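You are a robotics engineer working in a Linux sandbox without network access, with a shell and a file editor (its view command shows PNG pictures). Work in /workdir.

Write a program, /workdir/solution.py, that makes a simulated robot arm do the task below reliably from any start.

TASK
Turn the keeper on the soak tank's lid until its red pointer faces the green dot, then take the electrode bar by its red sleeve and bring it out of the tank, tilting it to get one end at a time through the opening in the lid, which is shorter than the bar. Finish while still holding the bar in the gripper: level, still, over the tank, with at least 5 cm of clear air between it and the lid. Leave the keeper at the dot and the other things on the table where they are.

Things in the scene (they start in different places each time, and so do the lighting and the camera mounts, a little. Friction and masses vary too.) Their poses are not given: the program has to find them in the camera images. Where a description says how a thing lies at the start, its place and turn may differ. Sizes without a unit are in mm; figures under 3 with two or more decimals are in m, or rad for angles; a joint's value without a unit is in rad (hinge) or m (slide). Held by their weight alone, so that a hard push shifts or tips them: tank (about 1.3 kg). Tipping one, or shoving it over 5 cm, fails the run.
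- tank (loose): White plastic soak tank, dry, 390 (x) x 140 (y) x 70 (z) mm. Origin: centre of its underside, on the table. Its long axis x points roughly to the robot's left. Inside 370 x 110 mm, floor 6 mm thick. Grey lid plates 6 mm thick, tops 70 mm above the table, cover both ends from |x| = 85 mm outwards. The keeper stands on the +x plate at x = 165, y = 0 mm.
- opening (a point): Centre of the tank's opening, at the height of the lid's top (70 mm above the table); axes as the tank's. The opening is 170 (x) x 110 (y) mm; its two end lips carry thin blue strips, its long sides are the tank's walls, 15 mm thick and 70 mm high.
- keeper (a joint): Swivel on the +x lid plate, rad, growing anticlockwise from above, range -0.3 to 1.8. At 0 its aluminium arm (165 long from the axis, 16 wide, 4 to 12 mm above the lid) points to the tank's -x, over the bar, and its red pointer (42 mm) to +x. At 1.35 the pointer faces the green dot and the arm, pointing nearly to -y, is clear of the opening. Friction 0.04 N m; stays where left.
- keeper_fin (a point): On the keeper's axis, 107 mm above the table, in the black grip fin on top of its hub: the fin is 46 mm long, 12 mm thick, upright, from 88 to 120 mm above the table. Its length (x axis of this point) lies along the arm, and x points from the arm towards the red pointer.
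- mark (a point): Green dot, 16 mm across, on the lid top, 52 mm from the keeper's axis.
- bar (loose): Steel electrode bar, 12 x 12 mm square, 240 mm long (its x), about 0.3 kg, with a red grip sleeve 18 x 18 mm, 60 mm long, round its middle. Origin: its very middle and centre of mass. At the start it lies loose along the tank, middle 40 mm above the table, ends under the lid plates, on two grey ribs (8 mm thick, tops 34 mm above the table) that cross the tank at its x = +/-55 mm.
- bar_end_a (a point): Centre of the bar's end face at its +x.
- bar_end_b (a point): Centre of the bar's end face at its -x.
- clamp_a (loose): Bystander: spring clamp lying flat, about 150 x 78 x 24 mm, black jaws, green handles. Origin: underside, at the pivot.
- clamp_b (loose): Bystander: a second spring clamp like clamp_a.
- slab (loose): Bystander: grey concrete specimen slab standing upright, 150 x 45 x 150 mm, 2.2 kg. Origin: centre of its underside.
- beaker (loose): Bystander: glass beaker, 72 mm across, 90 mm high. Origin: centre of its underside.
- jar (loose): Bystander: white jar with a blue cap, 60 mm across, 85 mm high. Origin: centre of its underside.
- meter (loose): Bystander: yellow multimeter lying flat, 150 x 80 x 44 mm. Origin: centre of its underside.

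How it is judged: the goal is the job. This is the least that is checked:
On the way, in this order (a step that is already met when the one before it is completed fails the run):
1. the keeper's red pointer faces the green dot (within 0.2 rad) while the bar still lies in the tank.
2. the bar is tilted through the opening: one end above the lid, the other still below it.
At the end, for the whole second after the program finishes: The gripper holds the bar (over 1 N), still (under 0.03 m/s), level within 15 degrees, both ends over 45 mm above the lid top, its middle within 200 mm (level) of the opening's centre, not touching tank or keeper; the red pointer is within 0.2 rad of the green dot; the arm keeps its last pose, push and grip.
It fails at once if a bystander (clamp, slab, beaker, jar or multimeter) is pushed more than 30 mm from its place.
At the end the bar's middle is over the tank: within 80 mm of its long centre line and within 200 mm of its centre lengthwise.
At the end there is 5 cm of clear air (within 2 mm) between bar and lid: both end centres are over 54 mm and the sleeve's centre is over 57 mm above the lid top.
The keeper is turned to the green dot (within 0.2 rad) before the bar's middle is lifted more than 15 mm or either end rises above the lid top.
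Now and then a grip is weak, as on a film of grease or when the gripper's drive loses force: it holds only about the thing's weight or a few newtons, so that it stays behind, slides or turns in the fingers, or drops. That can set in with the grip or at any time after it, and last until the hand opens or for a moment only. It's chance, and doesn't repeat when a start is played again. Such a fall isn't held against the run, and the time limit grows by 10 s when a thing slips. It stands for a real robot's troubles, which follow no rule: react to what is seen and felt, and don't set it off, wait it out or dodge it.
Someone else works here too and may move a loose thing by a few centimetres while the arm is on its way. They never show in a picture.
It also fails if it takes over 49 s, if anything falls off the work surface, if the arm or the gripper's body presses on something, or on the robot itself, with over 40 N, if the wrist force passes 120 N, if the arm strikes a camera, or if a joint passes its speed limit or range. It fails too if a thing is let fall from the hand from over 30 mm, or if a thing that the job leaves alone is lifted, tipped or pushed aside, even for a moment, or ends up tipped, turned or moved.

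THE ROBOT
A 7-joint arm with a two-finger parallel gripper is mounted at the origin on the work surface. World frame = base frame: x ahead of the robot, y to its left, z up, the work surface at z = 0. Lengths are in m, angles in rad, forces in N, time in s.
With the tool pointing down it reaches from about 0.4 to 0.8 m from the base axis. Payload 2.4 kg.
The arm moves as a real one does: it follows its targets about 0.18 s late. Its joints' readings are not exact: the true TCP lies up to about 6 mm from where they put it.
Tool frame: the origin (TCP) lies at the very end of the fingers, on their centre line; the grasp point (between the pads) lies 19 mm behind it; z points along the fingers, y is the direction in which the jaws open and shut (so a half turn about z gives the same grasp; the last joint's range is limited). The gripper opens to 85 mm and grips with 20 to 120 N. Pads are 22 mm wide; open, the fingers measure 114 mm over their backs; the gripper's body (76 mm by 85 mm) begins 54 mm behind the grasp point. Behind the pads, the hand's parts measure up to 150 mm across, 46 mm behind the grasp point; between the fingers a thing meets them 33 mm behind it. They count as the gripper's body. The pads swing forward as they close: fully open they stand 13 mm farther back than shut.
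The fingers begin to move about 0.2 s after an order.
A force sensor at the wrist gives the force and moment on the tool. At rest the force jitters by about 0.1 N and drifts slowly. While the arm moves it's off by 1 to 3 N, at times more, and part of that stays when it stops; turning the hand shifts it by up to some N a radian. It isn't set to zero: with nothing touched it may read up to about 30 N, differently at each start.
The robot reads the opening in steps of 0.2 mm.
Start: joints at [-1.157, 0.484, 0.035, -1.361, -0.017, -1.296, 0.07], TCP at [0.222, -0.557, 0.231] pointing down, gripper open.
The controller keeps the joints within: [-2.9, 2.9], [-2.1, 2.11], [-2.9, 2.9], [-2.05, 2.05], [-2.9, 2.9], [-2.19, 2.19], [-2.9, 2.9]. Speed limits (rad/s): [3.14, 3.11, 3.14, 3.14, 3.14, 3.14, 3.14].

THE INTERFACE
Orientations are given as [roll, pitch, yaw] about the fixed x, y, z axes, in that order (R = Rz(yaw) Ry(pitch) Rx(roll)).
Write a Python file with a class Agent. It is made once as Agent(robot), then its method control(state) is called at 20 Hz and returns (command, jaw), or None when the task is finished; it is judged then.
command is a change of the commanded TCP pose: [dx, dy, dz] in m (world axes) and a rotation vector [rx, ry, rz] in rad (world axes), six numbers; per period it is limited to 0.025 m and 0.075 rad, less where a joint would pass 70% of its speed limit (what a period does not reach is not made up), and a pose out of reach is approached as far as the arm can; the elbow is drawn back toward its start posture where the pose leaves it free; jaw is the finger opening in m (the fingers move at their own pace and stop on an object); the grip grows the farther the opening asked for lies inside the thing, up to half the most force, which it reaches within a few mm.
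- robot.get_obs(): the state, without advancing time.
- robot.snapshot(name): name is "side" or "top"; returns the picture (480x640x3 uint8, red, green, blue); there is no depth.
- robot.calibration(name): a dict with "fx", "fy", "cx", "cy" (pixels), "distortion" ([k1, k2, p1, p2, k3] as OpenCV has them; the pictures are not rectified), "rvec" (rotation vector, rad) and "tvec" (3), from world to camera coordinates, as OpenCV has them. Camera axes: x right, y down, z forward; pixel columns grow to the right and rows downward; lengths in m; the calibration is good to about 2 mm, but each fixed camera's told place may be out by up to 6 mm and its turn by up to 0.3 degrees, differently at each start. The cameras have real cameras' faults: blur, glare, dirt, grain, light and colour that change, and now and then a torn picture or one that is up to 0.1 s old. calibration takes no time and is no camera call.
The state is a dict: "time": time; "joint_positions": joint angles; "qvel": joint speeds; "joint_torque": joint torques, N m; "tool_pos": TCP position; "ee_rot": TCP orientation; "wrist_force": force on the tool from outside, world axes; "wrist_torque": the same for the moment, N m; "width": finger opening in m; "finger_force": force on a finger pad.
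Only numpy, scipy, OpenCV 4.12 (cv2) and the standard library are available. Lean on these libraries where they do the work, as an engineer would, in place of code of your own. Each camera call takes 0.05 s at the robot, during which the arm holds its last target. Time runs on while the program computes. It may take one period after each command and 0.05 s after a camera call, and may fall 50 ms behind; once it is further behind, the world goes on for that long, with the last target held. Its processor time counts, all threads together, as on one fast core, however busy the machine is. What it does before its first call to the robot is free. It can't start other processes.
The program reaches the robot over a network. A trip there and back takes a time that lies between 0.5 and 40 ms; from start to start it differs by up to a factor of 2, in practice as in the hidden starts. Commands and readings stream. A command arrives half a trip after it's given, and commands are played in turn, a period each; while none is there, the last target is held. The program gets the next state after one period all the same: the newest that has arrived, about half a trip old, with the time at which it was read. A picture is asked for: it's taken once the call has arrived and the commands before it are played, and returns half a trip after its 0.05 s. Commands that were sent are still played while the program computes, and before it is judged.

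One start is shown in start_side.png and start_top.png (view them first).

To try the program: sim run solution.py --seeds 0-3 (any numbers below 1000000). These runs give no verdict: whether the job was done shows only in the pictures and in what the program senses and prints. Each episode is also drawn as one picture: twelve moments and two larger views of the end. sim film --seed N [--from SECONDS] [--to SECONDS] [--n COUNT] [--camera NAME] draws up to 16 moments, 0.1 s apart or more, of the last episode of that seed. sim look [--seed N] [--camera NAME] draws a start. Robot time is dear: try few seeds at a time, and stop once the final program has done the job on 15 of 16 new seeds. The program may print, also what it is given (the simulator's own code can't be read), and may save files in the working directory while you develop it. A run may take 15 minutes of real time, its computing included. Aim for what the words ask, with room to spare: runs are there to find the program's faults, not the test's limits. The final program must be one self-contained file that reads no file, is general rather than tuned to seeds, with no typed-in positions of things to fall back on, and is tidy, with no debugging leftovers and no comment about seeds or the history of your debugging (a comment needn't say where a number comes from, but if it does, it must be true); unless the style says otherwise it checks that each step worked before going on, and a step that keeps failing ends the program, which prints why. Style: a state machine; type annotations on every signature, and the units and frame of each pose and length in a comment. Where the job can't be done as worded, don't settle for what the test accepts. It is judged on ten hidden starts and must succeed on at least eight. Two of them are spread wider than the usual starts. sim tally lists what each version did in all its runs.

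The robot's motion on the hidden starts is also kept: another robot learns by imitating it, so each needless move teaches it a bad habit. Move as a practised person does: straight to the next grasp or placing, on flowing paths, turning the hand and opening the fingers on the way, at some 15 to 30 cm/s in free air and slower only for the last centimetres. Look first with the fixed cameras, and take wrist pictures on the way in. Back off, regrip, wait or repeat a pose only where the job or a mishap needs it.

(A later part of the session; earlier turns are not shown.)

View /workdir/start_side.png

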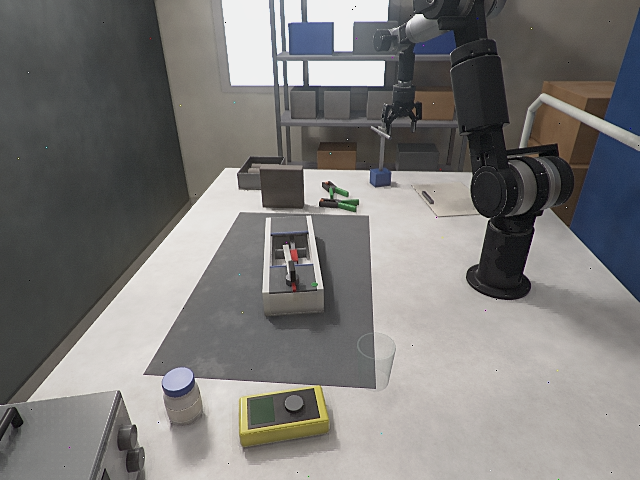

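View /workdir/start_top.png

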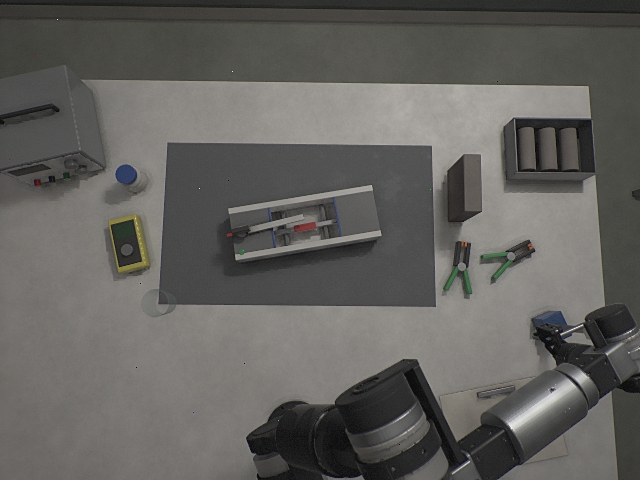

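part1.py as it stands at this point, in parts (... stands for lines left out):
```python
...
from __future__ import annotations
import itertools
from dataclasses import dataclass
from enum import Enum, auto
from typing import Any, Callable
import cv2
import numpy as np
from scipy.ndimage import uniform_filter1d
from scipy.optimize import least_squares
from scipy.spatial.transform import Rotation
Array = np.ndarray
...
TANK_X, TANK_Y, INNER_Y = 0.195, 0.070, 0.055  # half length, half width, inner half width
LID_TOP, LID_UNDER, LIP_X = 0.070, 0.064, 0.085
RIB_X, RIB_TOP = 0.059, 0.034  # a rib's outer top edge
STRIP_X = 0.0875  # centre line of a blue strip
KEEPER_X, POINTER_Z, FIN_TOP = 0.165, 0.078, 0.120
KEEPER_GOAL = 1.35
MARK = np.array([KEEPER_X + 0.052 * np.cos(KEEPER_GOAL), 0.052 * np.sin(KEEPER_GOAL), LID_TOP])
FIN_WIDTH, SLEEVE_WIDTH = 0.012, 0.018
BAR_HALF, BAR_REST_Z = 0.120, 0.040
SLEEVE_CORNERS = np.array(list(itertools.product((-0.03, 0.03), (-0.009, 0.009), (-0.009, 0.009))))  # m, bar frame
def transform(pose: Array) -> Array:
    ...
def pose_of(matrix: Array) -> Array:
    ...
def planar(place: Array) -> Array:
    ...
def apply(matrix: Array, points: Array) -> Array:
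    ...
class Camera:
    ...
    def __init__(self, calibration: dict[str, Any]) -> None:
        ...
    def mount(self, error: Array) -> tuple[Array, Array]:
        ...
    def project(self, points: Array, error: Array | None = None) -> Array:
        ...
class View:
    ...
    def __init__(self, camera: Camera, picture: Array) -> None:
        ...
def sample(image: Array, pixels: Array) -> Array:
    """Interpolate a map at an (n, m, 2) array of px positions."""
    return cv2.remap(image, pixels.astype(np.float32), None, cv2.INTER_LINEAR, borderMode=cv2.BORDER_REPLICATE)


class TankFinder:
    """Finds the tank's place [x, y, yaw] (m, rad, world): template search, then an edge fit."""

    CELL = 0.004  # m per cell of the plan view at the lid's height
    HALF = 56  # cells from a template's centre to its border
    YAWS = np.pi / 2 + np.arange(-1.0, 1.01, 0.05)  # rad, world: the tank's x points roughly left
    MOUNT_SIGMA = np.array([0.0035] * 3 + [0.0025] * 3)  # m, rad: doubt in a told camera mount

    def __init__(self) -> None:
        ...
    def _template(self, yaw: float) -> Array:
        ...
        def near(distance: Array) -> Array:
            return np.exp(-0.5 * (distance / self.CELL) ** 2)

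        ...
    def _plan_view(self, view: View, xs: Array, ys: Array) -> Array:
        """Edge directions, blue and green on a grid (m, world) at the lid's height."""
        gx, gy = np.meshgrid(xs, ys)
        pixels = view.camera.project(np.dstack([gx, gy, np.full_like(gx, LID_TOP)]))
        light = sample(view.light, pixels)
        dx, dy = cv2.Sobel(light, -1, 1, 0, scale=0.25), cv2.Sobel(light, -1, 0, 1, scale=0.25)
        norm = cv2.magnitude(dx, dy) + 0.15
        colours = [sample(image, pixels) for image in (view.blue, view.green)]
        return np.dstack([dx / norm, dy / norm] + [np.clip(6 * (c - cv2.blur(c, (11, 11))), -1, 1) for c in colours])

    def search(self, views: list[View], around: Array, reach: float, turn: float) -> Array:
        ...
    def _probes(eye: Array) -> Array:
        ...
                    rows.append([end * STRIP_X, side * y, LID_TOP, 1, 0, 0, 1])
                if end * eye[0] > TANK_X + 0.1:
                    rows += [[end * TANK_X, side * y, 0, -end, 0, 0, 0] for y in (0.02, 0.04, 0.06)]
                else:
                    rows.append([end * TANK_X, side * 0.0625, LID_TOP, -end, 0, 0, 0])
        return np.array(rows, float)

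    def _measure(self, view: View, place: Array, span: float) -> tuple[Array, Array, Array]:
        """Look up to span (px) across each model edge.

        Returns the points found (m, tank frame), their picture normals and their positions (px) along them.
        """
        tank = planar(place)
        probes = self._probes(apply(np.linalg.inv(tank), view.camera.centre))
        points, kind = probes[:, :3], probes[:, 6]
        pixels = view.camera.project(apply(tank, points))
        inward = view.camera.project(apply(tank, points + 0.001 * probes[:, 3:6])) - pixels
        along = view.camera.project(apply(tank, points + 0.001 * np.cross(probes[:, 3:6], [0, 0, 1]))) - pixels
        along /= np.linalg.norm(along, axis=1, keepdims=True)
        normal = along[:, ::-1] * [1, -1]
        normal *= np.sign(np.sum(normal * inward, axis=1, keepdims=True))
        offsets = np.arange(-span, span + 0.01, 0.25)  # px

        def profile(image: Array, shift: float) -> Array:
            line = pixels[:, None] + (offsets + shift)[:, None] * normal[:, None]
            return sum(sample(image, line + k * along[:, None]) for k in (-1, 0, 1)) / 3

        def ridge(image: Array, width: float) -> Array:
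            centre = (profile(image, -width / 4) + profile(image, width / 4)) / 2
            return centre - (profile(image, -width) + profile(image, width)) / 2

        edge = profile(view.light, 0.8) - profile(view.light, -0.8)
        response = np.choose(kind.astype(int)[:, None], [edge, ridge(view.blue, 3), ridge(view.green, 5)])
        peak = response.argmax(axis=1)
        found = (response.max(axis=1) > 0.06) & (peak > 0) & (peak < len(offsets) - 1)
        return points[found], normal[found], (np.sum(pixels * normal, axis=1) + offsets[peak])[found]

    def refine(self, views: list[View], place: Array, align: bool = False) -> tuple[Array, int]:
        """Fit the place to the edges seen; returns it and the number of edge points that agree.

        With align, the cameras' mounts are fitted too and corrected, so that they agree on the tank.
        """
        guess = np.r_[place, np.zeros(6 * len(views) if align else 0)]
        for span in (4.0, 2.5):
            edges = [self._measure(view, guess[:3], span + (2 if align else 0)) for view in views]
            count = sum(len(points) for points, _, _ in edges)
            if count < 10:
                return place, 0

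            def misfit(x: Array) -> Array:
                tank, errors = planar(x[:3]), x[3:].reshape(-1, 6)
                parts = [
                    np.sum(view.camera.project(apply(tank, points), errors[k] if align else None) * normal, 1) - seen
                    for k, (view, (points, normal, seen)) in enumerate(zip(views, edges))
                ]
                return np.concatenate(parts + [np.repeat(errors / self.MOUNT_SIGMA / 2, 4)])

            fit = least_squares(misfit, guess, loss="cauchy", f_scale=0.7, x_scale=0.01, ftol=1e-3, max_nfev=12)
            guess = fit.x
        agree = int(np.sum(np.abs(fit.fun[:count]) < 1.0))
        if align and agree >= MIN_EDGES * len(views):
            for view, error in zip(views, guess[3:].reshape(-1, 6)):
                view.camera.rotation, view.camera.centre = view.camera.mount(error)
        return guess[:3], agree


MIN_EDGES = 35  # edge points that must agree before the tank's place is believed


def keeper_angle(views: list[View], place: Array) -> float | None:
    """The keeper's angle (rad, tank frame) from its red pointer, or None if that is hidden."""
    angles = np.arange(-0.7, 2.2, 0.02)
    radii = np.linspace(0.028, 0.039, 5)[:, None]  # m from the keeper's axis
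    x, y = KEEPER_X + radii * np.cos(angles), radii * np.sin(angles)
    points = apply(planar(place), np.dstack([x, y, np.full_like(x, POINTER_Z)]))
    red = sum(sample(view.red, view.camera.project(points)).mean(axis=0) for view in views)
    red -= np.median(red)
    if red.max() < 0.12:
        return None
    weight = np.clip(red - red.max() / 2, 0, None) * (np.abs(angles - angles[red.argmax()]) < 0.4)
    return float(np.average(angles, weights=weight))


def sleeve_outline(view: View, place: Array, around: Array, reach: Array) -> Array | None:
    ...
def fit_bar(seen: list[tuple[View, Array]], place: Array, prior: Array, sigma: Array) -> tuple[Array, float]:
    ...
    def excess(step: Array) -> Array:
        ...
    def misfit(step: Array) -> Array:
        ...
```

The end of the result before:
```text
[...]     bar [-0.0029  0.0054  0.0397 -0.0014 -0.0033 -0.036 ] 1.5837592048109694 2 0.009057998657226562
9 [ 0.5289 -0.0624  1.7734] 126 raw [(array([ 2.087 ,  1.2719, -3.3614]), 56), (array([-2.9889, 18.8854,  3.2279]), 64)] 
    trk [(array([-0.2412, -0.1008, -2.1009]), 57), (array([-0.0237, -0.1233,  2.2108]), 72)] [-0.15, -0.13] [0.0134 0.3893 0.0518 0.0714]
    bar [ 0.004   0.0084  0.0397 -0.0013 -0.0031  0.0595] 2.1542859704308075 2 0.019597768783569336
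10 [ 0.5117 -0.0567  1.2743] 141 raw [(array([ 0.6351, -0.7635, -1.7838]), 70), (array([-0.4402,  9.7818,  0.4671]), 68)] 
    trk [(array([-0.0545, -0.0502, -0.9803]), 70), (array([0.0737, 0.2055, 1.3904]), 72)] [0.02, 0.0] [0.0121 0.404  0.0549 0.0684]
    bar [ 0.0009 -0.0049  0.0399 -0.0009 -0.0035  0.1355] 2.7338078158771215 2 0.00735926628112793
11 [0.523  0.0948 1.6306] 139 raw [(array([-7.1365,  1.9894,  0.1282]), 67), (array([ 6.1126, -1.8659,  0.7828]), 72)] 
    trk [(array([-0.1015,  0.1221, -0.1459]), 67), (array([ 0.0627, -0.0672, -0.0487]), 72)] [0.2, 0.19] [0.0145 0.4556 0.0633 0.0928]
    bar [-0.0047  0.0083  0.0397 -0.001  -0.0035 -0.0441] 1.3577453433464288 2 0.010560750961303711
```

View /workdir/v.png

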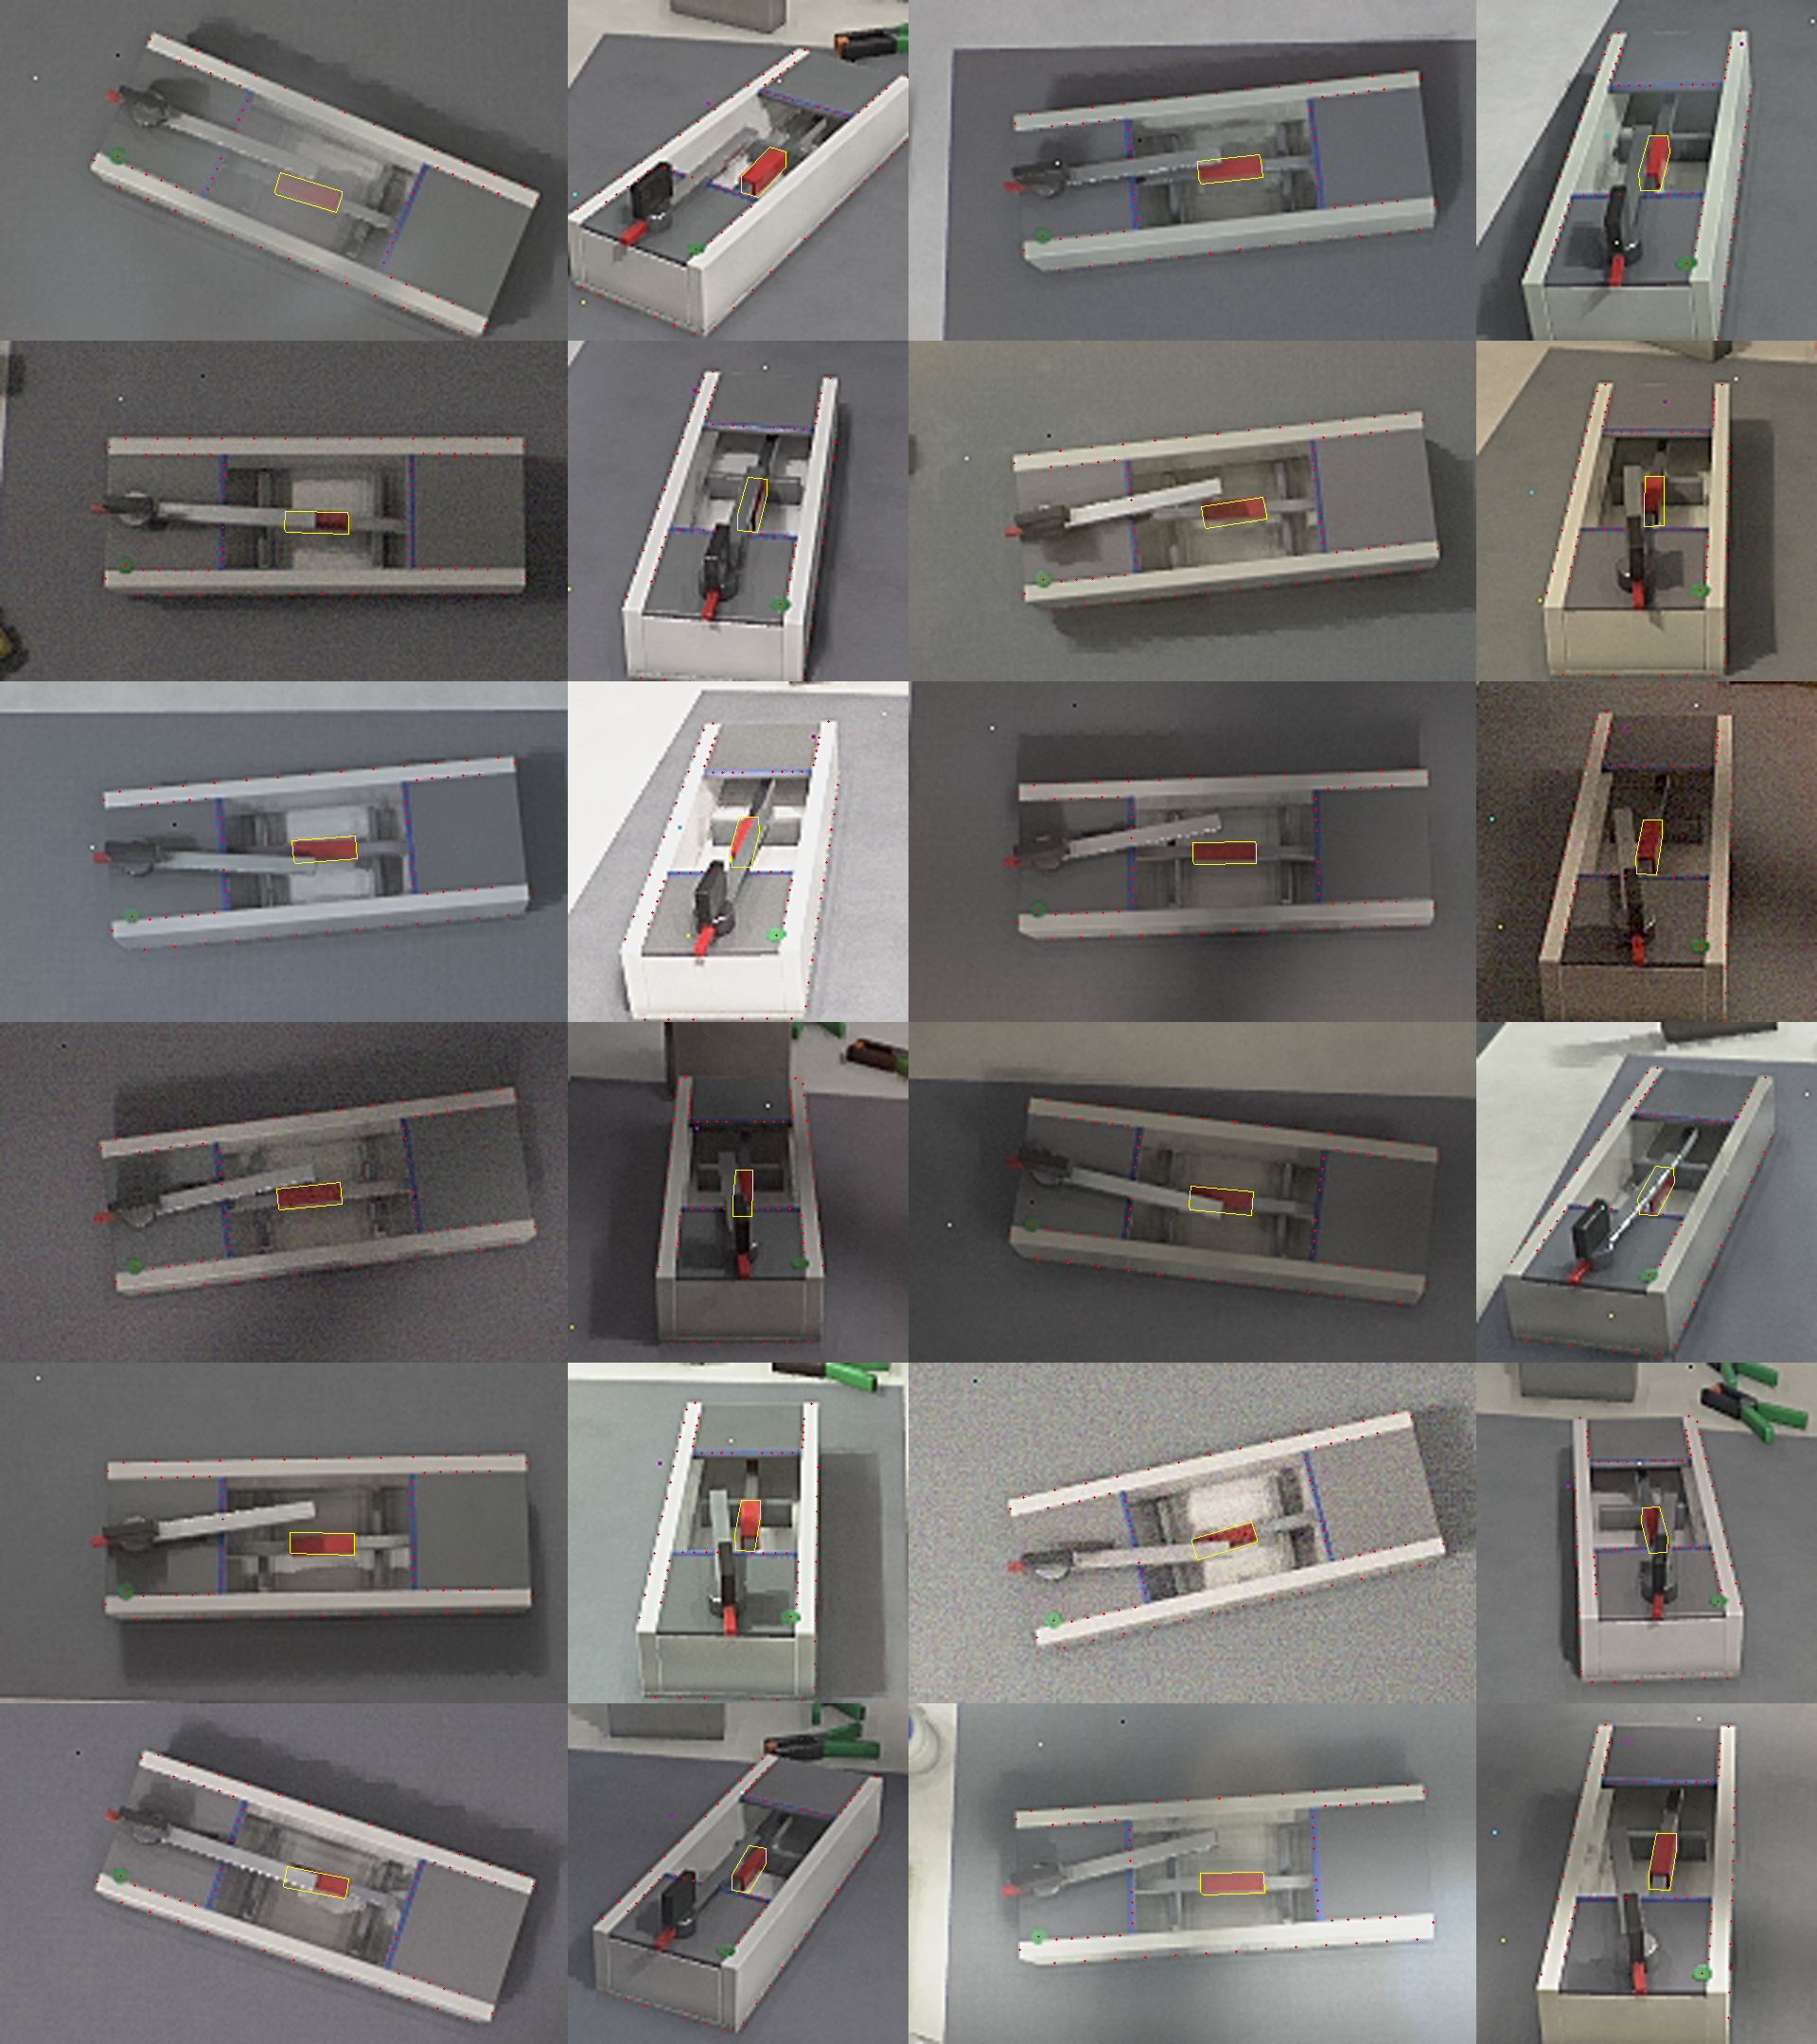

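```bash
cd /workdir; python3 - <<'E'
s=open('part1.py').read()
s=s.replace("CELL = 0.004 ","CELL = 0.006 ").replace("HALF = 56 ","HALF = 36 ").replace("np.arange(-1.0, 1.01, 0.05)","np.arange(-1.0, 1.01, 0.0625)")
s=s.replace("(distance / self.CELL) ** 2","(distance / (0.8 * self.CELL)) ** 2").replace("cv2.blur(c, (11, 11))","cv2.blur(c, (7, 7))")
s=s.replace('''    def _measure(self, view: View, place: Array, span: float) -> tuple[Array, Array, Array]:
        """Look up to span (px) across each model edge.

        Returns the points found (m, tank frame), their picture normals and their positions (px) along them.
''','''    def _measure(self, view: View, place: Array, span: float) -> tuple[Array, Array, Array]:
        """Look up to span (px) across each model edge.

        Returns the probes that found it, their normals in the picture and the edge's position (px) along each.
''').replace("return points[found], normal","return probes[found], normal")
a=s.index("    def refine(");b=s.index("def keeper_angle")
s=s[:a]+'''    def refine(self, views: list[View], place: Array, align: bool = False) -> Array | None:
        """Fit the place to the edges seen near it; None if too few of them agree.

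        With align, the cameras' mounts are fitted too and corrected, so that they agree on the tank.
        """
        guess = np.r_[place, np.zeros(6 * len(views) if align else 0)]
        for span in (6.0, 2.5) if align else (4.5, 2.5):
            edges = [self._measure(view, guess[:3], span) for view in views]
            lengthwise = np.concatenate([probes[:, 3] != 0 for probes, _, _ in edges])
            if len(lengthwise) < 20:
                return None

            def misfit(x: Array) -> Array:
                tank, errors = planar(x[:3]), x[3:].reshape(-1, 6)
                parts = [np.repeat(errors / self.MOUNT_SIGMA / 2, 4)]  # split up, so as not to pass for outliers
                for k, (view, (probes, normal, seen)) in enumerate(zip(views, edges)):
                    pixels = view.camera.project(apply(tank, probes[:, :3]), errors[k] if align else None)
                    parts.append(np.sum(pixels * normal, axis=1) - seen)
                return np.concatenate(parts)

            fit = least_squares(misfit, guess, loss="cauchy", f_scale=0.7, x_scale=0.01, ftol=1e-3, max_nfev=12)
            guess = fit.x
        agree = np.abs(fit.fun[-len(lengthwise):]) < 1.0
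        needed = 3.0 if align else 1.0
        if np.sum(agree & lengthwise) < 10 * needed or np.sum(agree & ~lengthwise) < 24 * needed:
            return None
        for view, error in zip(views, guess[3:].reshape(-1, 6)):
            view.camera.rotation, view.camera.centre = view.camera.mount(error)
        return guess[:3]

    def track(self, views: list[View], place: Array) -> Array | None:
        """The place of a tank last seen at place, even if it has been moved since."""
        found = self.refine(views, place)
        return found if found is not None else self.refine(views, self.search(views, place, 0.075, 0.32))


'''+s[b:]
open('part1.py','w').write(s)
E
cat > part2.py <<'E'


# ------------------------------------------------------------------------------ motion

PERIOD = 0.05  # s
HAND_TO_TOOL = np.diag([-1.0, 1.0, -1.0, 1.0])  # its own inverse
FAST, BRISK, NEAR, CAREFUL = 0.30, 0.20, 0.12, 0.07  # m/s
FREE_TURN, BAR_TURN = 1.25, 0.55  # rad/s
FIN_OPENING, BAR_OPENING = 0.050, 0.038  # m between the pads on the way in
FIN_GRIP_Z = 0.098  # m, tank frame: TCP height on the fin
BAR_GRIP_DEPTH = 0.009  # m of fingertip below the bar's axis
PAD_HALF, FINGER_THICK = 0.011, 0.0145  # m
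TRAVEL_Z = FIN_TOP + 0.022  # m, tank frame: TCP height that clears the keeper
GATE = np.array([0.072, 0.0495])  # m, tank frame (x, z): midway between a rib's top and the lip above it
SLIDE_X = 0.047  # m, tank frame: with the bar's middle here its far end is 12 mm clear of the lip
TILT = 0.27  # rad: the far end passes over its lip while the near end stays off the floor
FINISH_Z = 0.160  # m, tank frame: the bar's middle at the end


@dataclass
class Via:
    """A point of a path, and how fast to come to it."""

    pose: Array  # m, rad; the frame is named where it is used
    speed: float  # m/s
    turn_rate: float = FREE_TURN  # rad/s


class Path:
    """Hand poses (m, rad, world), one per period, through vias with the corners rounded."""

    BLEND = 5  # periods in each of the two smoothing passes

    def __init__(self, start: Array, vias: list[Via]) -> None:
        poses = np.array([start] + [via.pose for via in vias])
        poses[:, 3:] = np.unwrap(poses[:, 3:], axis=0)
        spans = [
            max(np.linalg.norm(step[:3]) / via.speed, np.linalg.norm(step[3:]) / via.turn_rate, 1e-3)
            for step, via in zip(np.diff(poses, axis=0), vias)
        ]
        knots = np.r_[0, np.cumsum(spans)] / PERIOD + self.BLEND - 2
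        ticks = np.arange(int(knots[-1]) + self.BLEND + 1)
        self.poses = np.column_stack([np.interp(ticks, knots, column) for column in poses.T])
        for _ in range(2):
            self.poses = uniform_filter1d(self.poses, self.BLEND, axis=0, mode="nearest")
        self.via_ticks = np.round(knots[1:]).astype(int)
        self.tick = 0

    @property
    def left(self) -> int:
        """Periods still to play."""
        return len(self.poses) - self.tick

    def at_via(self, index: int) -> bool:
        return self.tick == self.via_ticks[index]

    def advance(self) -> Array:
        """The next hand pose (m, rad, world)."""
        self.tick += 1
        return self.poses[self.tick - 1]

    def shift_to(self, goal: Array) -> Array:
        """From the path's end to a new goal pose (m, rad, world)."""
        shift = goal - self.poses[-1]
        shift[3:] = (shift[3:] + np.pi) % (2 * np.pi) - np.pi
        return shift

    def bend(self, goal: Array) -> None:
        """Ease the rest of the path over to a new goal pose (m, rad, world)."""
        share = np.clip(np.arange(1, self.left + 1) / min(self.left, 8), 0, 1)
        self.poses[self.tick:] += np.outer(share**2 * (3 - 2 * share), self.shift_to(goal))


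def upright(x: float, y: float, z: float, yaw: float = 0.0, pitch: float = 0.0) -> Array:
    """A pose (m, rad) with no roll."""
    return np.array([x, y, z, 0.0, pitch, yaw])


def grasp_on(bar: Array) -> tuple[Array, float]:
    """Hand pose (m, rad, tank frame) and opening (m) to take a bar whose pose is in the tank frame.

    The middle of the sleeve is best; the grasp moves along it, or up, to keep off ribs and lips.
    """
    options = []
    for along in np.linspace(-0.018, 0.018, 13):
        x, y, z = apply(transform(bar), np.array([along, 0, 0]))
        reach = PAD_HALF + 0.005
        over_lid = abs(x) + reach > LIP_X or abs(y) > INNER_Y - 0.012
        over_rib = abs(abs(x) - (RIB_X - 0.004)) < reach + 0.004
        ground = LID_TOP if over_lid else RIB_TOP if over_rib else 0.006
        tip = max(z - BAR_GRIP_DEPTH, ground + 0.006)
        options.append((tip - z + 0.25 * abs(along), x, y, tip))
    _, x, y, tip = min(options)
    if tip > LID_TOP:
        return upright(x, y, tip, bar[5]), FIN_OPENING
    room = INNER_Y - FINGER_THICK - 0.003  # m from the centre line to a pad's face
    opening = float(np.clip(2 * (room - abs(y)), 0.028, BAR_OPENING))
    return upright(x, np.clip(y, opening / 2 - room, room - opening / 2), tip, bar[5]), opening


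def lies_on_lid(bar: Array) -> bool:
    """Whether neither end of a bar (pose in the tank frame) is down in the tank."""
    return bar[2] - BAR_HALF * abs(np.sin(bar[4])) > LID_UNDER - 0.004


def way_out(bar: Array) -> list[Via]:
    """Bar poses (m, rad, tank frame) from where it lies to level above the lid."""
    if lies_on_lid(bar):
        clear = bar + [0, 0, 0.02, 0, 0, 0]
        return [Via(clear, CAREFUL), Via(upright(np.clip(bar[0], -0.05, 0), 0, FINISH_Z), BRISK, BAR_TURN)]
    tilted = abs(bar[4]) > 0.12
    low = np.sign(bar[4]) if tilted else 1.0  # the end that stays in the tank longer

    def in_gate(inside: float, tilt: float) -> Array:
        """The bar's axis runs through the gate, with the length `inside` (m) still beyond it."""
        back = BAR_HALF - inside
        return upright(low * (GATE[0] - back * np.cos(tilt)), 0, GATE[1] + back * np.sin(tilt), pitch=low * tilt)

    if tilted:
        inside = min((low * bar[0] - GATE[0]) / np.cos(bar[4]) + BAR_HALF, SLIDE_X + BAR_HALF - GATE[0])
        vias = [Via(in_gate(inside, TILT), CAREFUL, BAR_TURN)]
    else:
        inside = SLIDE_X + BAR_HALF - GATE[0]
        vias = [
            Via(upright(bar[0], bar[1], GATE[1] + 0.001, bar[5]), CAREFUL, BAR_TURN),
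            Via(upright(SLIDE_X, 0, GATE[1] + 0.001), CAREFUL * 1.2, BAR_TURN),
            Via(in_gate(inside, TILT), CAREFUL, BAR_TURN),
        ]
    # Drawn out towards the keeper, the high end needs more tilt to pass over the fin.
    free = in_gate(-0.005, TILT if low > 0 else 0.5)
    finish = upright(free[0] if low > 0 else 0.02, 0, FINISH_Z)
    rising = [] if low > 0 else [Via(free + [0, 0, 0.04, 0, 0, 0], NEAR)]
    return vias + [Via(free, NEAR, BAR_TURN)] + rising + [Via(finish, BRISK * 0.8, BAR_TURN)]


# ------------------------------------------------------------------------------ the task


class Step(Enum):
    SURVEY = auto()
    REACH_FIN = auto()
    GRIP_FIN = auto()
    TURN_KEEPER = auto()
    RELEASE_FIN = auto()
    REACH_BAR = auto()
    GRIP_BAR = auto()
    EXTRACT = auto()
    CHECK_HOLD = auto()
    SET_DOWN = auto()
    STAND_BACK = auto()
    DONE = auto()


class GiveUp(Exception):
    """A step keeps failing; the message says which and why."""


class Agent:
    """The state machine: each Step has a method that is called once per period."""

    MAX_RETRIES = 4
    KEEPER_TOLERANCE = 0.12  # rad
    BUMP = 10.0  # N of unexpected force that stops a move

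    def __init__(self, robot: Any) -> None:
        self.finder = TankFinder()
        self.robot = robot
        self.cameras = {name: Camera(robot.calibration(name)) for name in ("top", "side")}
        self.handlers: dict[Step, Callable[[], None]] = {
            step: getattr(self, f"_{step.name.lower()}") for step in Step if step is not Step.DONE
        }
        self.step = Step.SURVEY
        self.ticks = 0  # periods spent in this step
        self.retries: dict[str, int] = {}
        self.state: dict[str, Any] = {}
        self.widths = [np.inf] * 3  # m: the latest jaw readings
        self.free_force = np.zeros(3)  # N, world: the wrist's reading with nothing touched
        self.target: Array | None = None  # commanded hand transform, as the robot reckons it
        self.offset = np.zeros(3)  # m, world: the robot's reckoning of its TCP less the cameras'
        self.contacts: list[Array] = []  # rows [jaw direction (x, y), offset along it (m)], world
        self.path: Path | None = None
        self.jaw = FIN_OPENING  # m
        self.tank = np.array([0.6, 0.0, np.pi / 2])  # m, rad, world; until seen, the middle of the arm's reach
        self.keeper = 0.0  # rad, tank frame
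        self.bar = upright(0, 0, BAR_REST_Z)  # m, rad, tank frame
        self.bar_in_hand = np.eye(4)  # the held bar's transform in the hand frame

    def control(self, state: dict[str, Any]) -> tuple[Array, float] | None:
        self.state = state
        self.widths = self.widths[1:] + [state["width"]]
        if self.target is None:
            self.target = self._reckoned_hand()
        try:
            self.ticks += 1
            self.handlers[self.step]()
        except GiveUp as reason:
            print(f"Giving up in {self.step.name}: {reason}")
            return None
        return None if self.step is Step.DONE else (self._command(), self.jaw)

    # -- the arm

    def _reckoned_hand(self) -> Array:
        """The hand's transform in the base frame, from the joint readings."""
        return transform(np.r_[self.state["tool_pos"], self.state["ee_rot"]]) @ HAND_TO_TOOL

    def _hand(self) -> Array:
        """The hand's transform in the tank frame."""
        hand = self._reckoned_hand()
        hand[:3, 3] -= self.offset
        return np.linalg.inv(planar(self.tank)) @ hand

    def _for_robot(self, pose: Array) -> Array:
        """A hand pose in the tank frame, as the robot reckons it in the base frame (m, rad)."""
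        return pose_of(planar(self.tank) @ transform(pose)) + np.r_[self.offset, 0, 0, 0]

    def _command(self) -> Array:
        """This period's change of the commanded pose (m, rad, world)."""
        if self.path is None or not self.path.left:
            return np.zeros(6)
        wanted = transform(self.path.advance())
        shift = wanted[:3, 3] - self.target[:3, 3]
        turn = Rotation.from_matrix(wanted[:3, :3] @ self.target[:3, :3].T).as_rotvec()
        shift *= min(1, 0.024 / max(np.linalg.norm(shift), 1e-9))
        turn *= min(1, 0.074 / max(np.linalg.norm(turn), 1e-9))
        self.target[:3, 3] += shift
        self.target[:3, :3] = Rotation.from_rotvec(turn).as_matrix() @ self.target[:3, :3]
        return np.r_[shift, turn]

    def _enter(self, step: Step, vias: list[Via] | None = None, start: Array | None = None) -> None:
        """Begin a step, moving through hand vias (tank frame) from the commanded pose or a start transform."""
        self.step, self.ticks = step, 0
        self.free_force = np.array(self.state["wrist_force"])
        self.path = None
        if vias:
            world = [Via(self._for_robot(via.pose), via.speed, via.turn_rate) for via in vias]
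            self.path = Path(pose_of(self.target if start is None else start), world)

    def _retry(self, why: str) -> None:
        self.retries[why] = self.retries.get(why, 0) + 1
        if self.retries[why] > self.MAX_RETRIES:
            raise GiveUp(why)
        print(f"{self.state['time']:.1f} s, {self.step.name}: {why}; trying again")

    def _bumped(self) -> bool:
        """Whether the wrist force has risen faster than the sensor drifts."""
        change = self.state["wrist_force"] - self.free_force
        self.free_force += 0.06 * change
        return bool(np.linalg.norm(change) > self.BUMP)

    def _jaws_settled(self) -> bool:
        return self.ticks > 7 and np.ptp(self.widths) < 0.0005

    def _holds(self, width: float) -> bool:
        """Whether the jaws rest on something of this width (m)."""
        return abs(self.state["width"] - width) < 0.004

    # -- the cameras

    def _look(self, *names: str) -> list[View]:
        """Take pictures and update the tank's place; returns no views if the tank was not made out."""
        views = [View(self.cameras[name], self.robot.snapshot(name)) for name in names]
        place = self.finder.track(views, self.tank)
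        if place is None:
            return []
        self.tank = place
        return views

    def _read_keeper(self, views: list[View]) -> bool:
        angle = keeper_angle(views, self.tank) if views else None
        if angle is not None:
            self.keeper = angle
        return angle is not None

    def _keeper_set(self) -> bool:
        return abs(self.keeper - KEEPER_GOAL) < self.KEEPER_TOLERANCE

    def _sleeve(self, views: list[View], around: Array, reach: Array) -> list[tuple[View, Array]]:
        """The views that show the sleeve within around +/- reach (m, tank frame), with its outlines."""
        outlines = [sleeve_outline(view, self.tank, around, reach) for view in views]
        return [(view, outline) for view, outline in zip(views, outlines) if outline is not None]

    def _note_fin_contact(self) -> None:
        """The gripped fin lies midway between the pads: that ties the robot's reckoning to the cameras'."""
        hand = self._reckoned_hand()
        jaws = hand[:2, 1]
        axis = apply(planar(self.tank), np.array([KEEPER_X, 0, 0]))
        self.contacts.append(np.r_[jaws, jaws @ (hand[:2, 3] - axis[:2])])
        rows = np.vstack(self.contacts[-2:] + [np.eye(2, 3) * 0.15])
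        self.offset[:2] = np.linalg.lstsq(rows[:, :2], rows[:, 2], rcond=None)[0]

    # -- the keeper

    def _survey(self) -> None:
        views = [View(camera, self.robot.snapshot(name)) for name, camera in self.cameras.items()]
        place = self.finder.refine(views, self.finder.search(views, self.tank, 0.25, 1.1), align=True)
        if place is None:
            self._retry("the tank is not to be seen")
            return
        self.tank = place
        self._read_keeper(views)
        self._go_to_fin()

    def _fin_grasp(self, angle: float) -> Array:
        """Hand pose (m, rad, tank frame) on the fin at this keeper angle."""
        return upright(KEEPER_X, 0, FIN_GRIP_Z, angle)

    def _go_to_fin(self) -> None:
        grasp, here = self._fin_grasp(self.keeper), pose_of(self._hand())
        away = here[:2] - grasp[:2]
        vias = [Via(upright(KEEPER_X, 0, TRAVEL_Z, self.keeper), BRISK), Via(grasp, CAREFUL * 1.3)]
        if np.linalg.norm(away) > 0.25:  # stay high over the things on the table, then swoop in
            away /= np.linalg.norm(away)
            vias[:0] = [
                Via(upright(*(grasp[:2] + 0.16 * away), max(here[2], 0.22), self.keeper), FAST),
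                Via(upright(*(grasp[:2] + 0.035 * away), TRAVEL_Z + 0.035, self.keeper), FAST * 0.85),
            ]
        self.jaw = FIN_OPENING
        self._enter(Step.REACH_FIN, vias)

    def _reach_fin(self) -> None:
        last_call = self.path.at_via(-2)
        if last_call or (len(self.path.via_ticks) > 2 and self.path.at_via(0)):
            self._read_keeper(self._look("side"))
            goal = self._for_robot(self._fin_grasp(self.keeper))
            if last_call and np.linalg.norm(self.path.shift_to(goal)[:3]) > 0.010:
                self._retry("the tank has moved")
                self._go_to_fin()
                return
            self.path.bend(goal)
        if self._bumped():
            self._retry("the hand met something on its way to the fin")
            self._back_off()
        elif not self.path.left:
            self.jaw = 0.0
            self._enter(Step.GRIP_FIN)

    def _grip_fin(self) -> None:
        if not self._jaws_settled():
            return
        if not self._holds(FIN_WIDTH):
            self._retry("the fin is not between the fingers")
            self._back_off()
            return
        if self._look("side"):
            self._note_fin_contact()
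        self._turn_by(KEEPER_GOAL - pose_of(self._hand())[5])

    def _turn_by(self, angle: float) -> None:
        """Turn the hand by an angle (rad) about its own axis."""
        start = pose_of(self.target)
        self._enter(Step.TURN_KEEPER)
        self.path = Path(start, [Via(start + [0, 0, 0, 0, 0, angle], NEAR)])

    def _turn_keeper(self) -> None:
        if not self.path.left:
            self.jaw = FIN_OPENING
            self._enter(Step.RELEASE_FIN)

    def _release_fin(self) -> None:
        if self.ticks == 1:  # the fingers are slow to start, so the fin is still held in these pictures
            held = self._holds(FIN_WIDTH)
            views = self._look("side", "top")
            if not (self._read_keeper(views) and self._find_bar(views)):
                self._back_off()
                return
            if held:
                self._note_fin_contact()
            if not self._keeper_set():
                self._retry("the pointer does not face the dot")
                self.jaw = 0.0
                self._enter(Step.GRIP_FIN)
        elif self.state["width"] > FIN_WIDTH + 0.003:
            self._go_to_bar()
        elif self.ticks > 40:
            raise GiveUp("the fingers do not open")

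    # -- the bar

    def _find_bar(self, views: list[View]) -> bool:
        """Locate the loose bar: on its ribs, or wherever it has fallen."""
        seen = self._sleeve(views, np.array([0, 0, 0.06]), np.array([0.13, 0.07, 0.035]))
        if not seen:
            return False
        sigma = np.array([0.03, 0.03, 0.001, 0.01, 0.01, 0.15])  # m, rad
        self.bar, _ = fit_bar(seen, self.tank, self.bar, sigma)
        return True

    def _go_to_bar(self) -> None:
        grasp, opening = grasp_on(self.bar)
        here = pose_of(self._hand())
        above = np.r_[grasp[:2], max(grasp[2] + 0.03, LID_TOP + 0.03), grasp[3:]]
        vias = [Via(above, BRISK), Via(grasp + [0, 0, 0.02, 0, 0, 0], NEAR), Via(grasp, CAREFUL)]
        if here[0] > 0.11:  # up off the fin, and over it
            top = np.r_[here[:2], max(here[2], TRAVEL_Z), here[3:]]
            over = 0.2 * top + 0.8 * above
            over[2] = TRAVEL_Z
            vias[:0] = [Via(top, BRISK * 0.8), Via(over, BRISK)]
        self.jaw = opening
        self._enter(Step.REACH_BAR, vias)

    def _reach_bar(self) -> None:
        if self.path.at_via(-3):
            views = self._look("side")
            if self._read_keeper(views) and not self._keeper_set():
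                self._retry("the pointer does not face the dot")
                self._back_off()
                return
            goal = self._for_robot(grasp_on(self.bar)[0])
            if np.linalg.norm(self.path.shift_to(goal)[:3]) > 0.006:
                self._retry("the tank has moved")
                self._back_off()
                return
            self.path.bend(goal)
        if self._bumped():
            self._retry("the hand met something on its way to the bar")
            self._back_off()
        elif not self.path.left:
            self.jaw = 0.0
            self._enter(Step.GRIP_BAR)

    def _carry(self, step: Step, vias: list[Via]) -> None:
        """Begin a step that takes the held bar through vias (bar poses, tank frame)."""
        hand_in_bar = np.linalg.inv(self.bar_in_hand)
        self._enter(step, [Via(pose_of(transform(v.pose) @ hand_in_bar), v.speed, v.turn_rate) for v in vias])

    def _held_bar(self) -> Array:
        """The held bar's pose (m, rad, tank frame)."""
        return pose_of(self._hand() @ self.bar_in_hand)

    def _grip_bar(self) -> None:
        if not self._jaws_settled():
            return
        if not self._holds(SLEEVE_WIDTH):
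            self._retry("the sleeve is not between the fingers")
            self._back_off()
            return
        x, _, z, _, pitch, _ = pose_of(np.linalg.inv(self._hand()) @ transform(self.bar))
        self.bar_in_hand = transform(upright(x, 0, z, pitch=pitch))  # the pads centre it and square it up
        self._carry(Step.EXTRACT, way_out(self._held_bar()))

    def _extract(self) -> None:
        if not self._holds(SLEEVE_WIDTH):
            self._retry("the bar has slipped out")
            self._back_off()
        elif self._bumped():
            self._retry("the bar has caught on the tank")
            self._back_off()
        elif not self.path.left:
            self._enter(Step.CHECK_HOLD)

    def _check_hold(self) -> None:
        if self.ticks > 4:
            self._look("side", "top")
            self._enter(Step.DONE)

    def _set_down(self) -> None:
        pass

    def _back_off(self) -> None:
        here = pose_of(self._hand())
        self.jaw = BAR_OPENING
        self._enter(Step.STAND_BACK, [Via(np.r_[here[:2], max(here[2], TRAVEL_Z), here[3:]], NEAR), Via(upright(KEEPER_X, 0, 0.18, here[5]), BRISK)], self._reckoned_hand())

    def _stand_back(self) -> None:
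        if self.path.left:
            return
        views = self._look("side", "top")
        if not self._read_keeper(views):
            self._retry("the keeper is not to be seen")
        elif not self._keeper_set():
            self._go_to_fin()
        elif self._find_bar(views):
            self._go_to_bar()
        else:
            self._retry("the bar is not to be seen")
E
cat > devtail.py <<'E'

import pickle as _pk, os as _os, time as _tm
_Base=Agent
class _R:
    def __init__(s,r,a): s.r=r; s.a=a
    def calibration(s,n): return s.r.calibration(n)
    def snapshot(s,n):
        im=s.r.snapshot(n); s.a.pics.append((len(s.a.log),n,im)); return im
class Agent(_Base):
    def __init__(s,robot):
        s.log=[];s.pics=[];super().__init__(_R(robot,s))
    def hook(s,st,out): return out
    def control(s,st):
        p=s.step;t0=_tm.process_time();out=super().control(st);out=s.hook(st,out)
        s.log.append(dict(st=st,step=p.name,target=s.target.copy(),tank=s.tank.copy(),offset=s.offset.copy(),bar=s.bar.copy(),keeper=s.keeper,jaw=s.jaw,bih=s.bar_in_hand.copy(),cpu=_tm.process_time()-t0))
        if p!=s.step: print(f"{st['time']:.2f} {s.step.name} tank {np.round(s.tank,4)} k {s.keeper:.2f} off {np.round(s.offset[:2]*1e3,1)} bar {np.round(s.bar,3)} w {st['width']:.4f} ff {st['finger_force']:.0f}")
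        if out is None or st['time']>46:
            n=f"/workdir/runs/{int(_tm.time())%100000}_{_os.getpid()}.pkl";print(n)
            _pk.dump(dict(log=s.log,pics=s.pics,cams={k:vars(c) for k,c in s.cameras.items()}),open(n,'wb'));return None
        return out
E
cat > look_tail.py <<'E'
    def hook(s,st,out):
        if s.step is Step.EXTRACT and s.ticks%6==0: s.robot.snapshot('side')
        return out
E
mkdir -p runs; cat part1.py part2.py devtail.py > dev.py; echo "class Agent(Agent):" >> dev.py; cat look_tail.py >> dev.py; sim run dev.py --seeds 0-1
```

```text
seed 0: ran (32.07 s, 0.07 s of it while the program computed)
  peaks (forces smoothed over 0.04 s; joint_speed as a share of its limit): {'wrist_N': 15.23, 'joint_speed': 0.36}
  printed:
    0.00 REACH_FIN tank [ 0.5384 -0.0196  1.1622] k 0.07 off [0. 0.] bar [0.   0.   0.04 0.   0.   0.  ] w 0.0855 ff 0
    4.12 GRIP_FIN tank [ 0.5381 -0.0199  1.1648] k 0.04 off [0. 0.] bar [0.   0.   0.04 0.   0.   0.  ] w 0.0500 ff 0
    4.72 TURN_KEEPER tank [ 0.5375 -0.02    1.1699] k 0.04 off [ 1.2 -0.4] bar [0.   0.   0.04 0.   0.   0.  ] w 0.0107 ff 60
    6.23 RELEASE_FIN tank [ 0.5375 -0.02    1.1699] k 0.04 off [ 1.2 -0.4] bar [0.   0.   0.04 0.   0.   0.  ] w 0.0107 ff 61
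    6.52 REACH_BAR tank [ 0.5406 -0.0178  1.1521] k 1.36 off [-0.6 -5.1] bar [ 0.004  0.009  0.04  -0.001 -0.004  0.084] w 0.0191 ff 0
    9.07 GRIP_BAR tank [ 0.5404 -0.0181  1.1531] k 1.39 off [-0.6 -5.1] bar [ 0.004  0.009  0.04  -0.001 -0.004  0.084] w 0.0379 ff 0
    9.57 EXTRACT tank [ 0.5404 -0.0181  1.1531] k 1.39 off [-0.6 -5.1] bar [ 0.004  0.009  0.04  -0.001 -0.004  0.084] w 0.0166 ff 60
    9.9 s, EXTRACT: the bar has caught on the tank; trying again
    9.89 STAND_BACK tank [ 0.5404 -0.0181  1.1531] k 1.39 off [-0.6 -5.1] bar [ 0.004  0.009  0.04  -0.001 -0.004  0.084] w 0.0166 ff 59
    12.04 REACH_BAR tank [ 0.5406 -0.0178  1.152 ] k 1.37 off [-0.6 -5.1] bar [ 0.004  0.009  0.04  -0.002 -0.008  0.109] w 0.0379 ff 0
    14.29 GRIP_BAR tank [ 0.5404 -0.0179  1.1533] k 1.39 off [-0.6 -5.1] bar [ 0.004  0.009  0.04  -0.002 -0.008  0.109] w 0.0379 ff 0
    14.79 EXTRACT tank [ 0.5404 -0.0179  1.1533] k 1.39 off [-0.6 -5.1] bar [ 0.004  0.009  0.04  -0.002 -0.008  0.109] w 0.0166 ff 60
    15.2 s, EXTRACT: the bar has caught on the tank; trying again
    15.16 STAND_BACK tank [ 0.5404 -0.0179  1.1533] k 1.39 off [-0.6 -5.1] bar [ 0.004  0.009  0.04  -0.002 -0.008  0.109] w 0.0166 ff 59
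    17.31 REACH_BAR tank [ 0.5406 -0.0179  1.1523] k 1.37 off [-0.6 -5.1] bar [ 0.005  0.01   0.04  -0.004 -0.012  0.135] w 0.0379 ff 0
    19.56 GRIP_BAR tank [ 0.5404 -0.0179  1.1525] k 1.39 off [-0.6 -5.1] bar [ 0.005  0.01   0.04  -0.004 -0.012  0.135] w 0.0379 ff 0
    20.06 EXTRACT tank [ 0.5404 -0.0179  1.1525] k 1.39 off [-0.6 -5.1] bar [ 0.005  0.01   0.04  -0.004 -0.012  0.135] w 0.0166 ff 59
    20.4 s, EXTRACT: the bar has caught on the tank; trying again
    20.43 STAND_BACK tank [ 0.5404 -0.0179  1.1525] k 1.39 off [-0.6 -5.1] bar [ 0.005  0.01   0.04  -0.004 -0.012  0.135] w 0.0166 ff 59
    22.57 REACH_BAR tank [ 0.5406 -0.0179  1.1523] k 1.37 off [-0.6 -5.1] bar [ 0.006  0.011  0.04  -0.005 -0.015  0.166] w 0.0379 ff 0
    24.82 GRIP_BAR tank [ 0.5405 -0.0181  1.1542] k 1.39 off [-0.6 -5.1] bar [ 0.006  0.011  0.04  -0.005 -0.015  0.166] w 0.0379 ff 0
    25.32 EXTRACT tank [ 0.5405 -0.0181  1.1542] k 1.39 off [-0.6 -5.1] bar [ 0.006  0.011  0.04  -0.005 -0.015  0.166] w 0.0166 ff 59
    25.4 s, EXTRACT: the bar has caught on the tank; trying again
    25.43 STAND_BACK tank [ 0.5405 -0.0181  1.1542] k 1.39 off [-0.6 -5.1] bar [ 0.006  0.011  0.04  -0.005 -0.015  0.166] w 0.0165 ff 61
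    27.58 REACH_BAR tank [ 0.5406 -0.0178  1.1521] k 1.37 off [-0.6 -5.1] bar [ 0.006  0.01   0.04  -0.006 -0.018  0.228] w 0.0379 ff 0
    29.82 GRIP_BAR tank [ 0.5405 -0.018   1.1527] k 1.40 off [-0.6 -5.1] bar [ 0.006  0.01   0.04  -0.006 -0.018  0.228] w 0.0379 ff 0
    30.32 EXTRACT tank [ 0.5405 -0.018   1.1527] k 1.40 off [-0.6 -5.1] bar [ 0.006  0.01   0.04  -0.006 -0.018  0.228] w 0.0166 ff 61
    Giving up in EXTRACT: the bar has caught on the tank
    /workdir/runs/16763_3763.pkl
seed 1: ran (33.62 s, 0.06 s of it while the program computed)
  peaks (forces smoothed over 0.04 s; joint_speed as a share of its limit): {'wrist_N': 12.43, 'joint_speed': 0.36}
  printed:
    0.00 REACH_FIN tank [0.6435 0.0971 1.6632] k 0.05 off [0. 0.] bar [0.   0.   0.04 0.   0.   0.  ] w 0.0855 ff 0
    4.53 GRIP_FIN tank [0.6435 0.0968 1.6636] k 0.04 off [0. 0.] bar [0.   0.   0.04 0.   0.   0.  ] w 0.0500 ff 0
    5.12 TURN_KEEPER tank [0.6425 0.096  1.6734] k 0.04 off [2.8 0.4] bar [0.   0.   0.04 0.   0.   0.  ] w 0.0107 ff 60
    6.69 RELEASE_FIN tank [0.6425 0.096  1.6734] k 0.04 off [2.8 0.4] bar [0.   0.   0.04 0.   0.   0.  ] w 0.0107 ff 61
    6.97 REACH_BAR tank [0.6451 0.1014 1.6449] k 1.37 off [ 3.9 -8.5] bar [-0.002 -0.001  0.04  -0.001 -0.003 -0.004] w 0.0191 ff 0
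    9.59 GRIP_BAR tank [0.6451 0.1006 1.6451] k 1.41 off [ 3.9 -8.5] bar [-0.002 -0.001  0.04  -0.001 -0.003 -0.004] w 0.0379 ff 0
    10.09 EXTRACT tank [0.6451 0.1006 1.6451] k 1.41 off [ 3.9 -8.5] bar [-0.002 -0.001  0.04  -0.001 -0.003 -0.004] w 0.0166 ff 61
    10.5 s, EXTRACT: the bar has caught on the tank; trying again
    10.46 STAND_BACK tank [0.6451 0.1006 1.6451] k 1.41 off [ 3.9 -8.5] bar [-0.002 -0.001  0.04  -0.001 -0.003 -0.004] w 0.0166 ff 60
    12.66 REACH_BAR tank [0.6451 0.1016 1.6454] k 1.40 off [ 3.9 -8.5] bar [-0.002 -0.002  0.04  -0.002 -0.005 -0.   ] w 0.0379 ff 0
    14.97 GRIP_BAR tank [0.6451 0.1007 1.6447] k 1.41 off [ 3.9 -8.5] bar [-0.002 -0.002  0.04  -0.002 -0.005 -0.   ] w 0.0379 ff 0
    15.47 EXTRACT tank [0.6451 0.1007 1.6447] k 1.41 off [ 3.9 -8.5] bar [-0.002 -0.002  0.04  -0.002 -0.005 -0.   ] w 0.0165 ff 62
    15.8 s, EXTRACT: the bar has caught on the tank; trying again
    15.83 STAND_BACK tank [0.6451 0.1007 1.6447] k 1.41 off [ 3.9 -8.5] bar [-0.002 -0.002  0.04  -0.002 -0.005 -0.   ] w 0.0165 ff 61
    18.03 REACH_BAR tank [0.6451 0.1016 1.6452] k 1.40 off [ 3.9 -8.5] bar [-0.002 -0.002  0.04  -0.004 -0.007  0.006] w 0.0379 ff 0
    20.34 GRIP_BAR tank [0.6451 0.1007 1.6446] k 1.41 off [ 3.9 -8.5] bar [-0.002 -0.002  0.04  -0.004 -0.007  0.006] w 0.0379 ff 0
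    20.84 EXTRACT tank [0.6451 0.1007 1.6446] k 1.41 off [ 3.9 -8.5] bar [-0.002 -0.002  0.04  -0.004 -0.007  0.006] w 0.0165 ff 62
    21.3 s, EXTRACT: the bar has caught on the tank; trying again
    21.32 STAND_BACK tank [0.6451 0.1007 1.6446] k 1.41 off [ 3.9 -8.5] bar [-0.002 -0.002  0.04  -0.004 -0.007  0.006] w 0.0165 ff 60
    23.52 REACH_BAR tank [0.6451 0.1016 1.6453] k 1.40 off [ 3.9 -8.5] bar [-0.002 -0.001  0.04  -0.005 -0.01   0.012] w 0.0379 ff 0
    25.82 GRIP_BAR tank [0.6451 0.1008 1.6451] k 1.41 off [ 3.9 -8.5] bar [-0.002 -0.001  0.04  -0.005 -0.01   0.012] w 0.0379 ff 0
    26.32 EXTRACT tank [0.6451 0.1008 1.6451] k 1.41 off [ 3.9 -8.5] bar [-0.002 -0.001  0.04  -0.005 -0.01   0.012] w 0.0165 ff 62
    26.8 s, EXTRACT: the bar has caught on the tank; trying again
    26.82 STAND_BACK tank [0.6451 0.1008 1.6451] k 1.41 off [ 3.9 -8.5] bar [-0.002 -0.001  0.04  -0.005 -0.01   0.012] w 0.0165 ff 60
    29.02 REACH_BAR tank [0.6451 0.1016 1.6455] k 1.40 off [ 3.9 -8.5] bar [-0.002 -0.001  0.041 -0.006 -0.013  0.018] w 0.0379 ff 0
    31.32 GRIP_BAR tank [0.6451 0.1008 1.6446] k 1.42 off [ 3.9 -8.5] bar [-0.002 -0.001  0.041 -0.006 -0.013  0.018] w 0.0379 ff 0
    31.82 EXTRACT tank [0.6451 0.1008 1.6446] k 1.42 off [ 3.9 -8.5] bar [-0.002 -0.001  0.041 -0.006 -0.013  0.018] w 0.0165 ff 62
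    Giving up in EXTRACT: the bar has caught on the tank
    /workdir/runs/16769_3764.pkl
seed 0 drawn, picture: /workdir/pics/film_14_0.png
seed 1 drawn, picture: /workdir/pics/film_14_1.png
2 run
```

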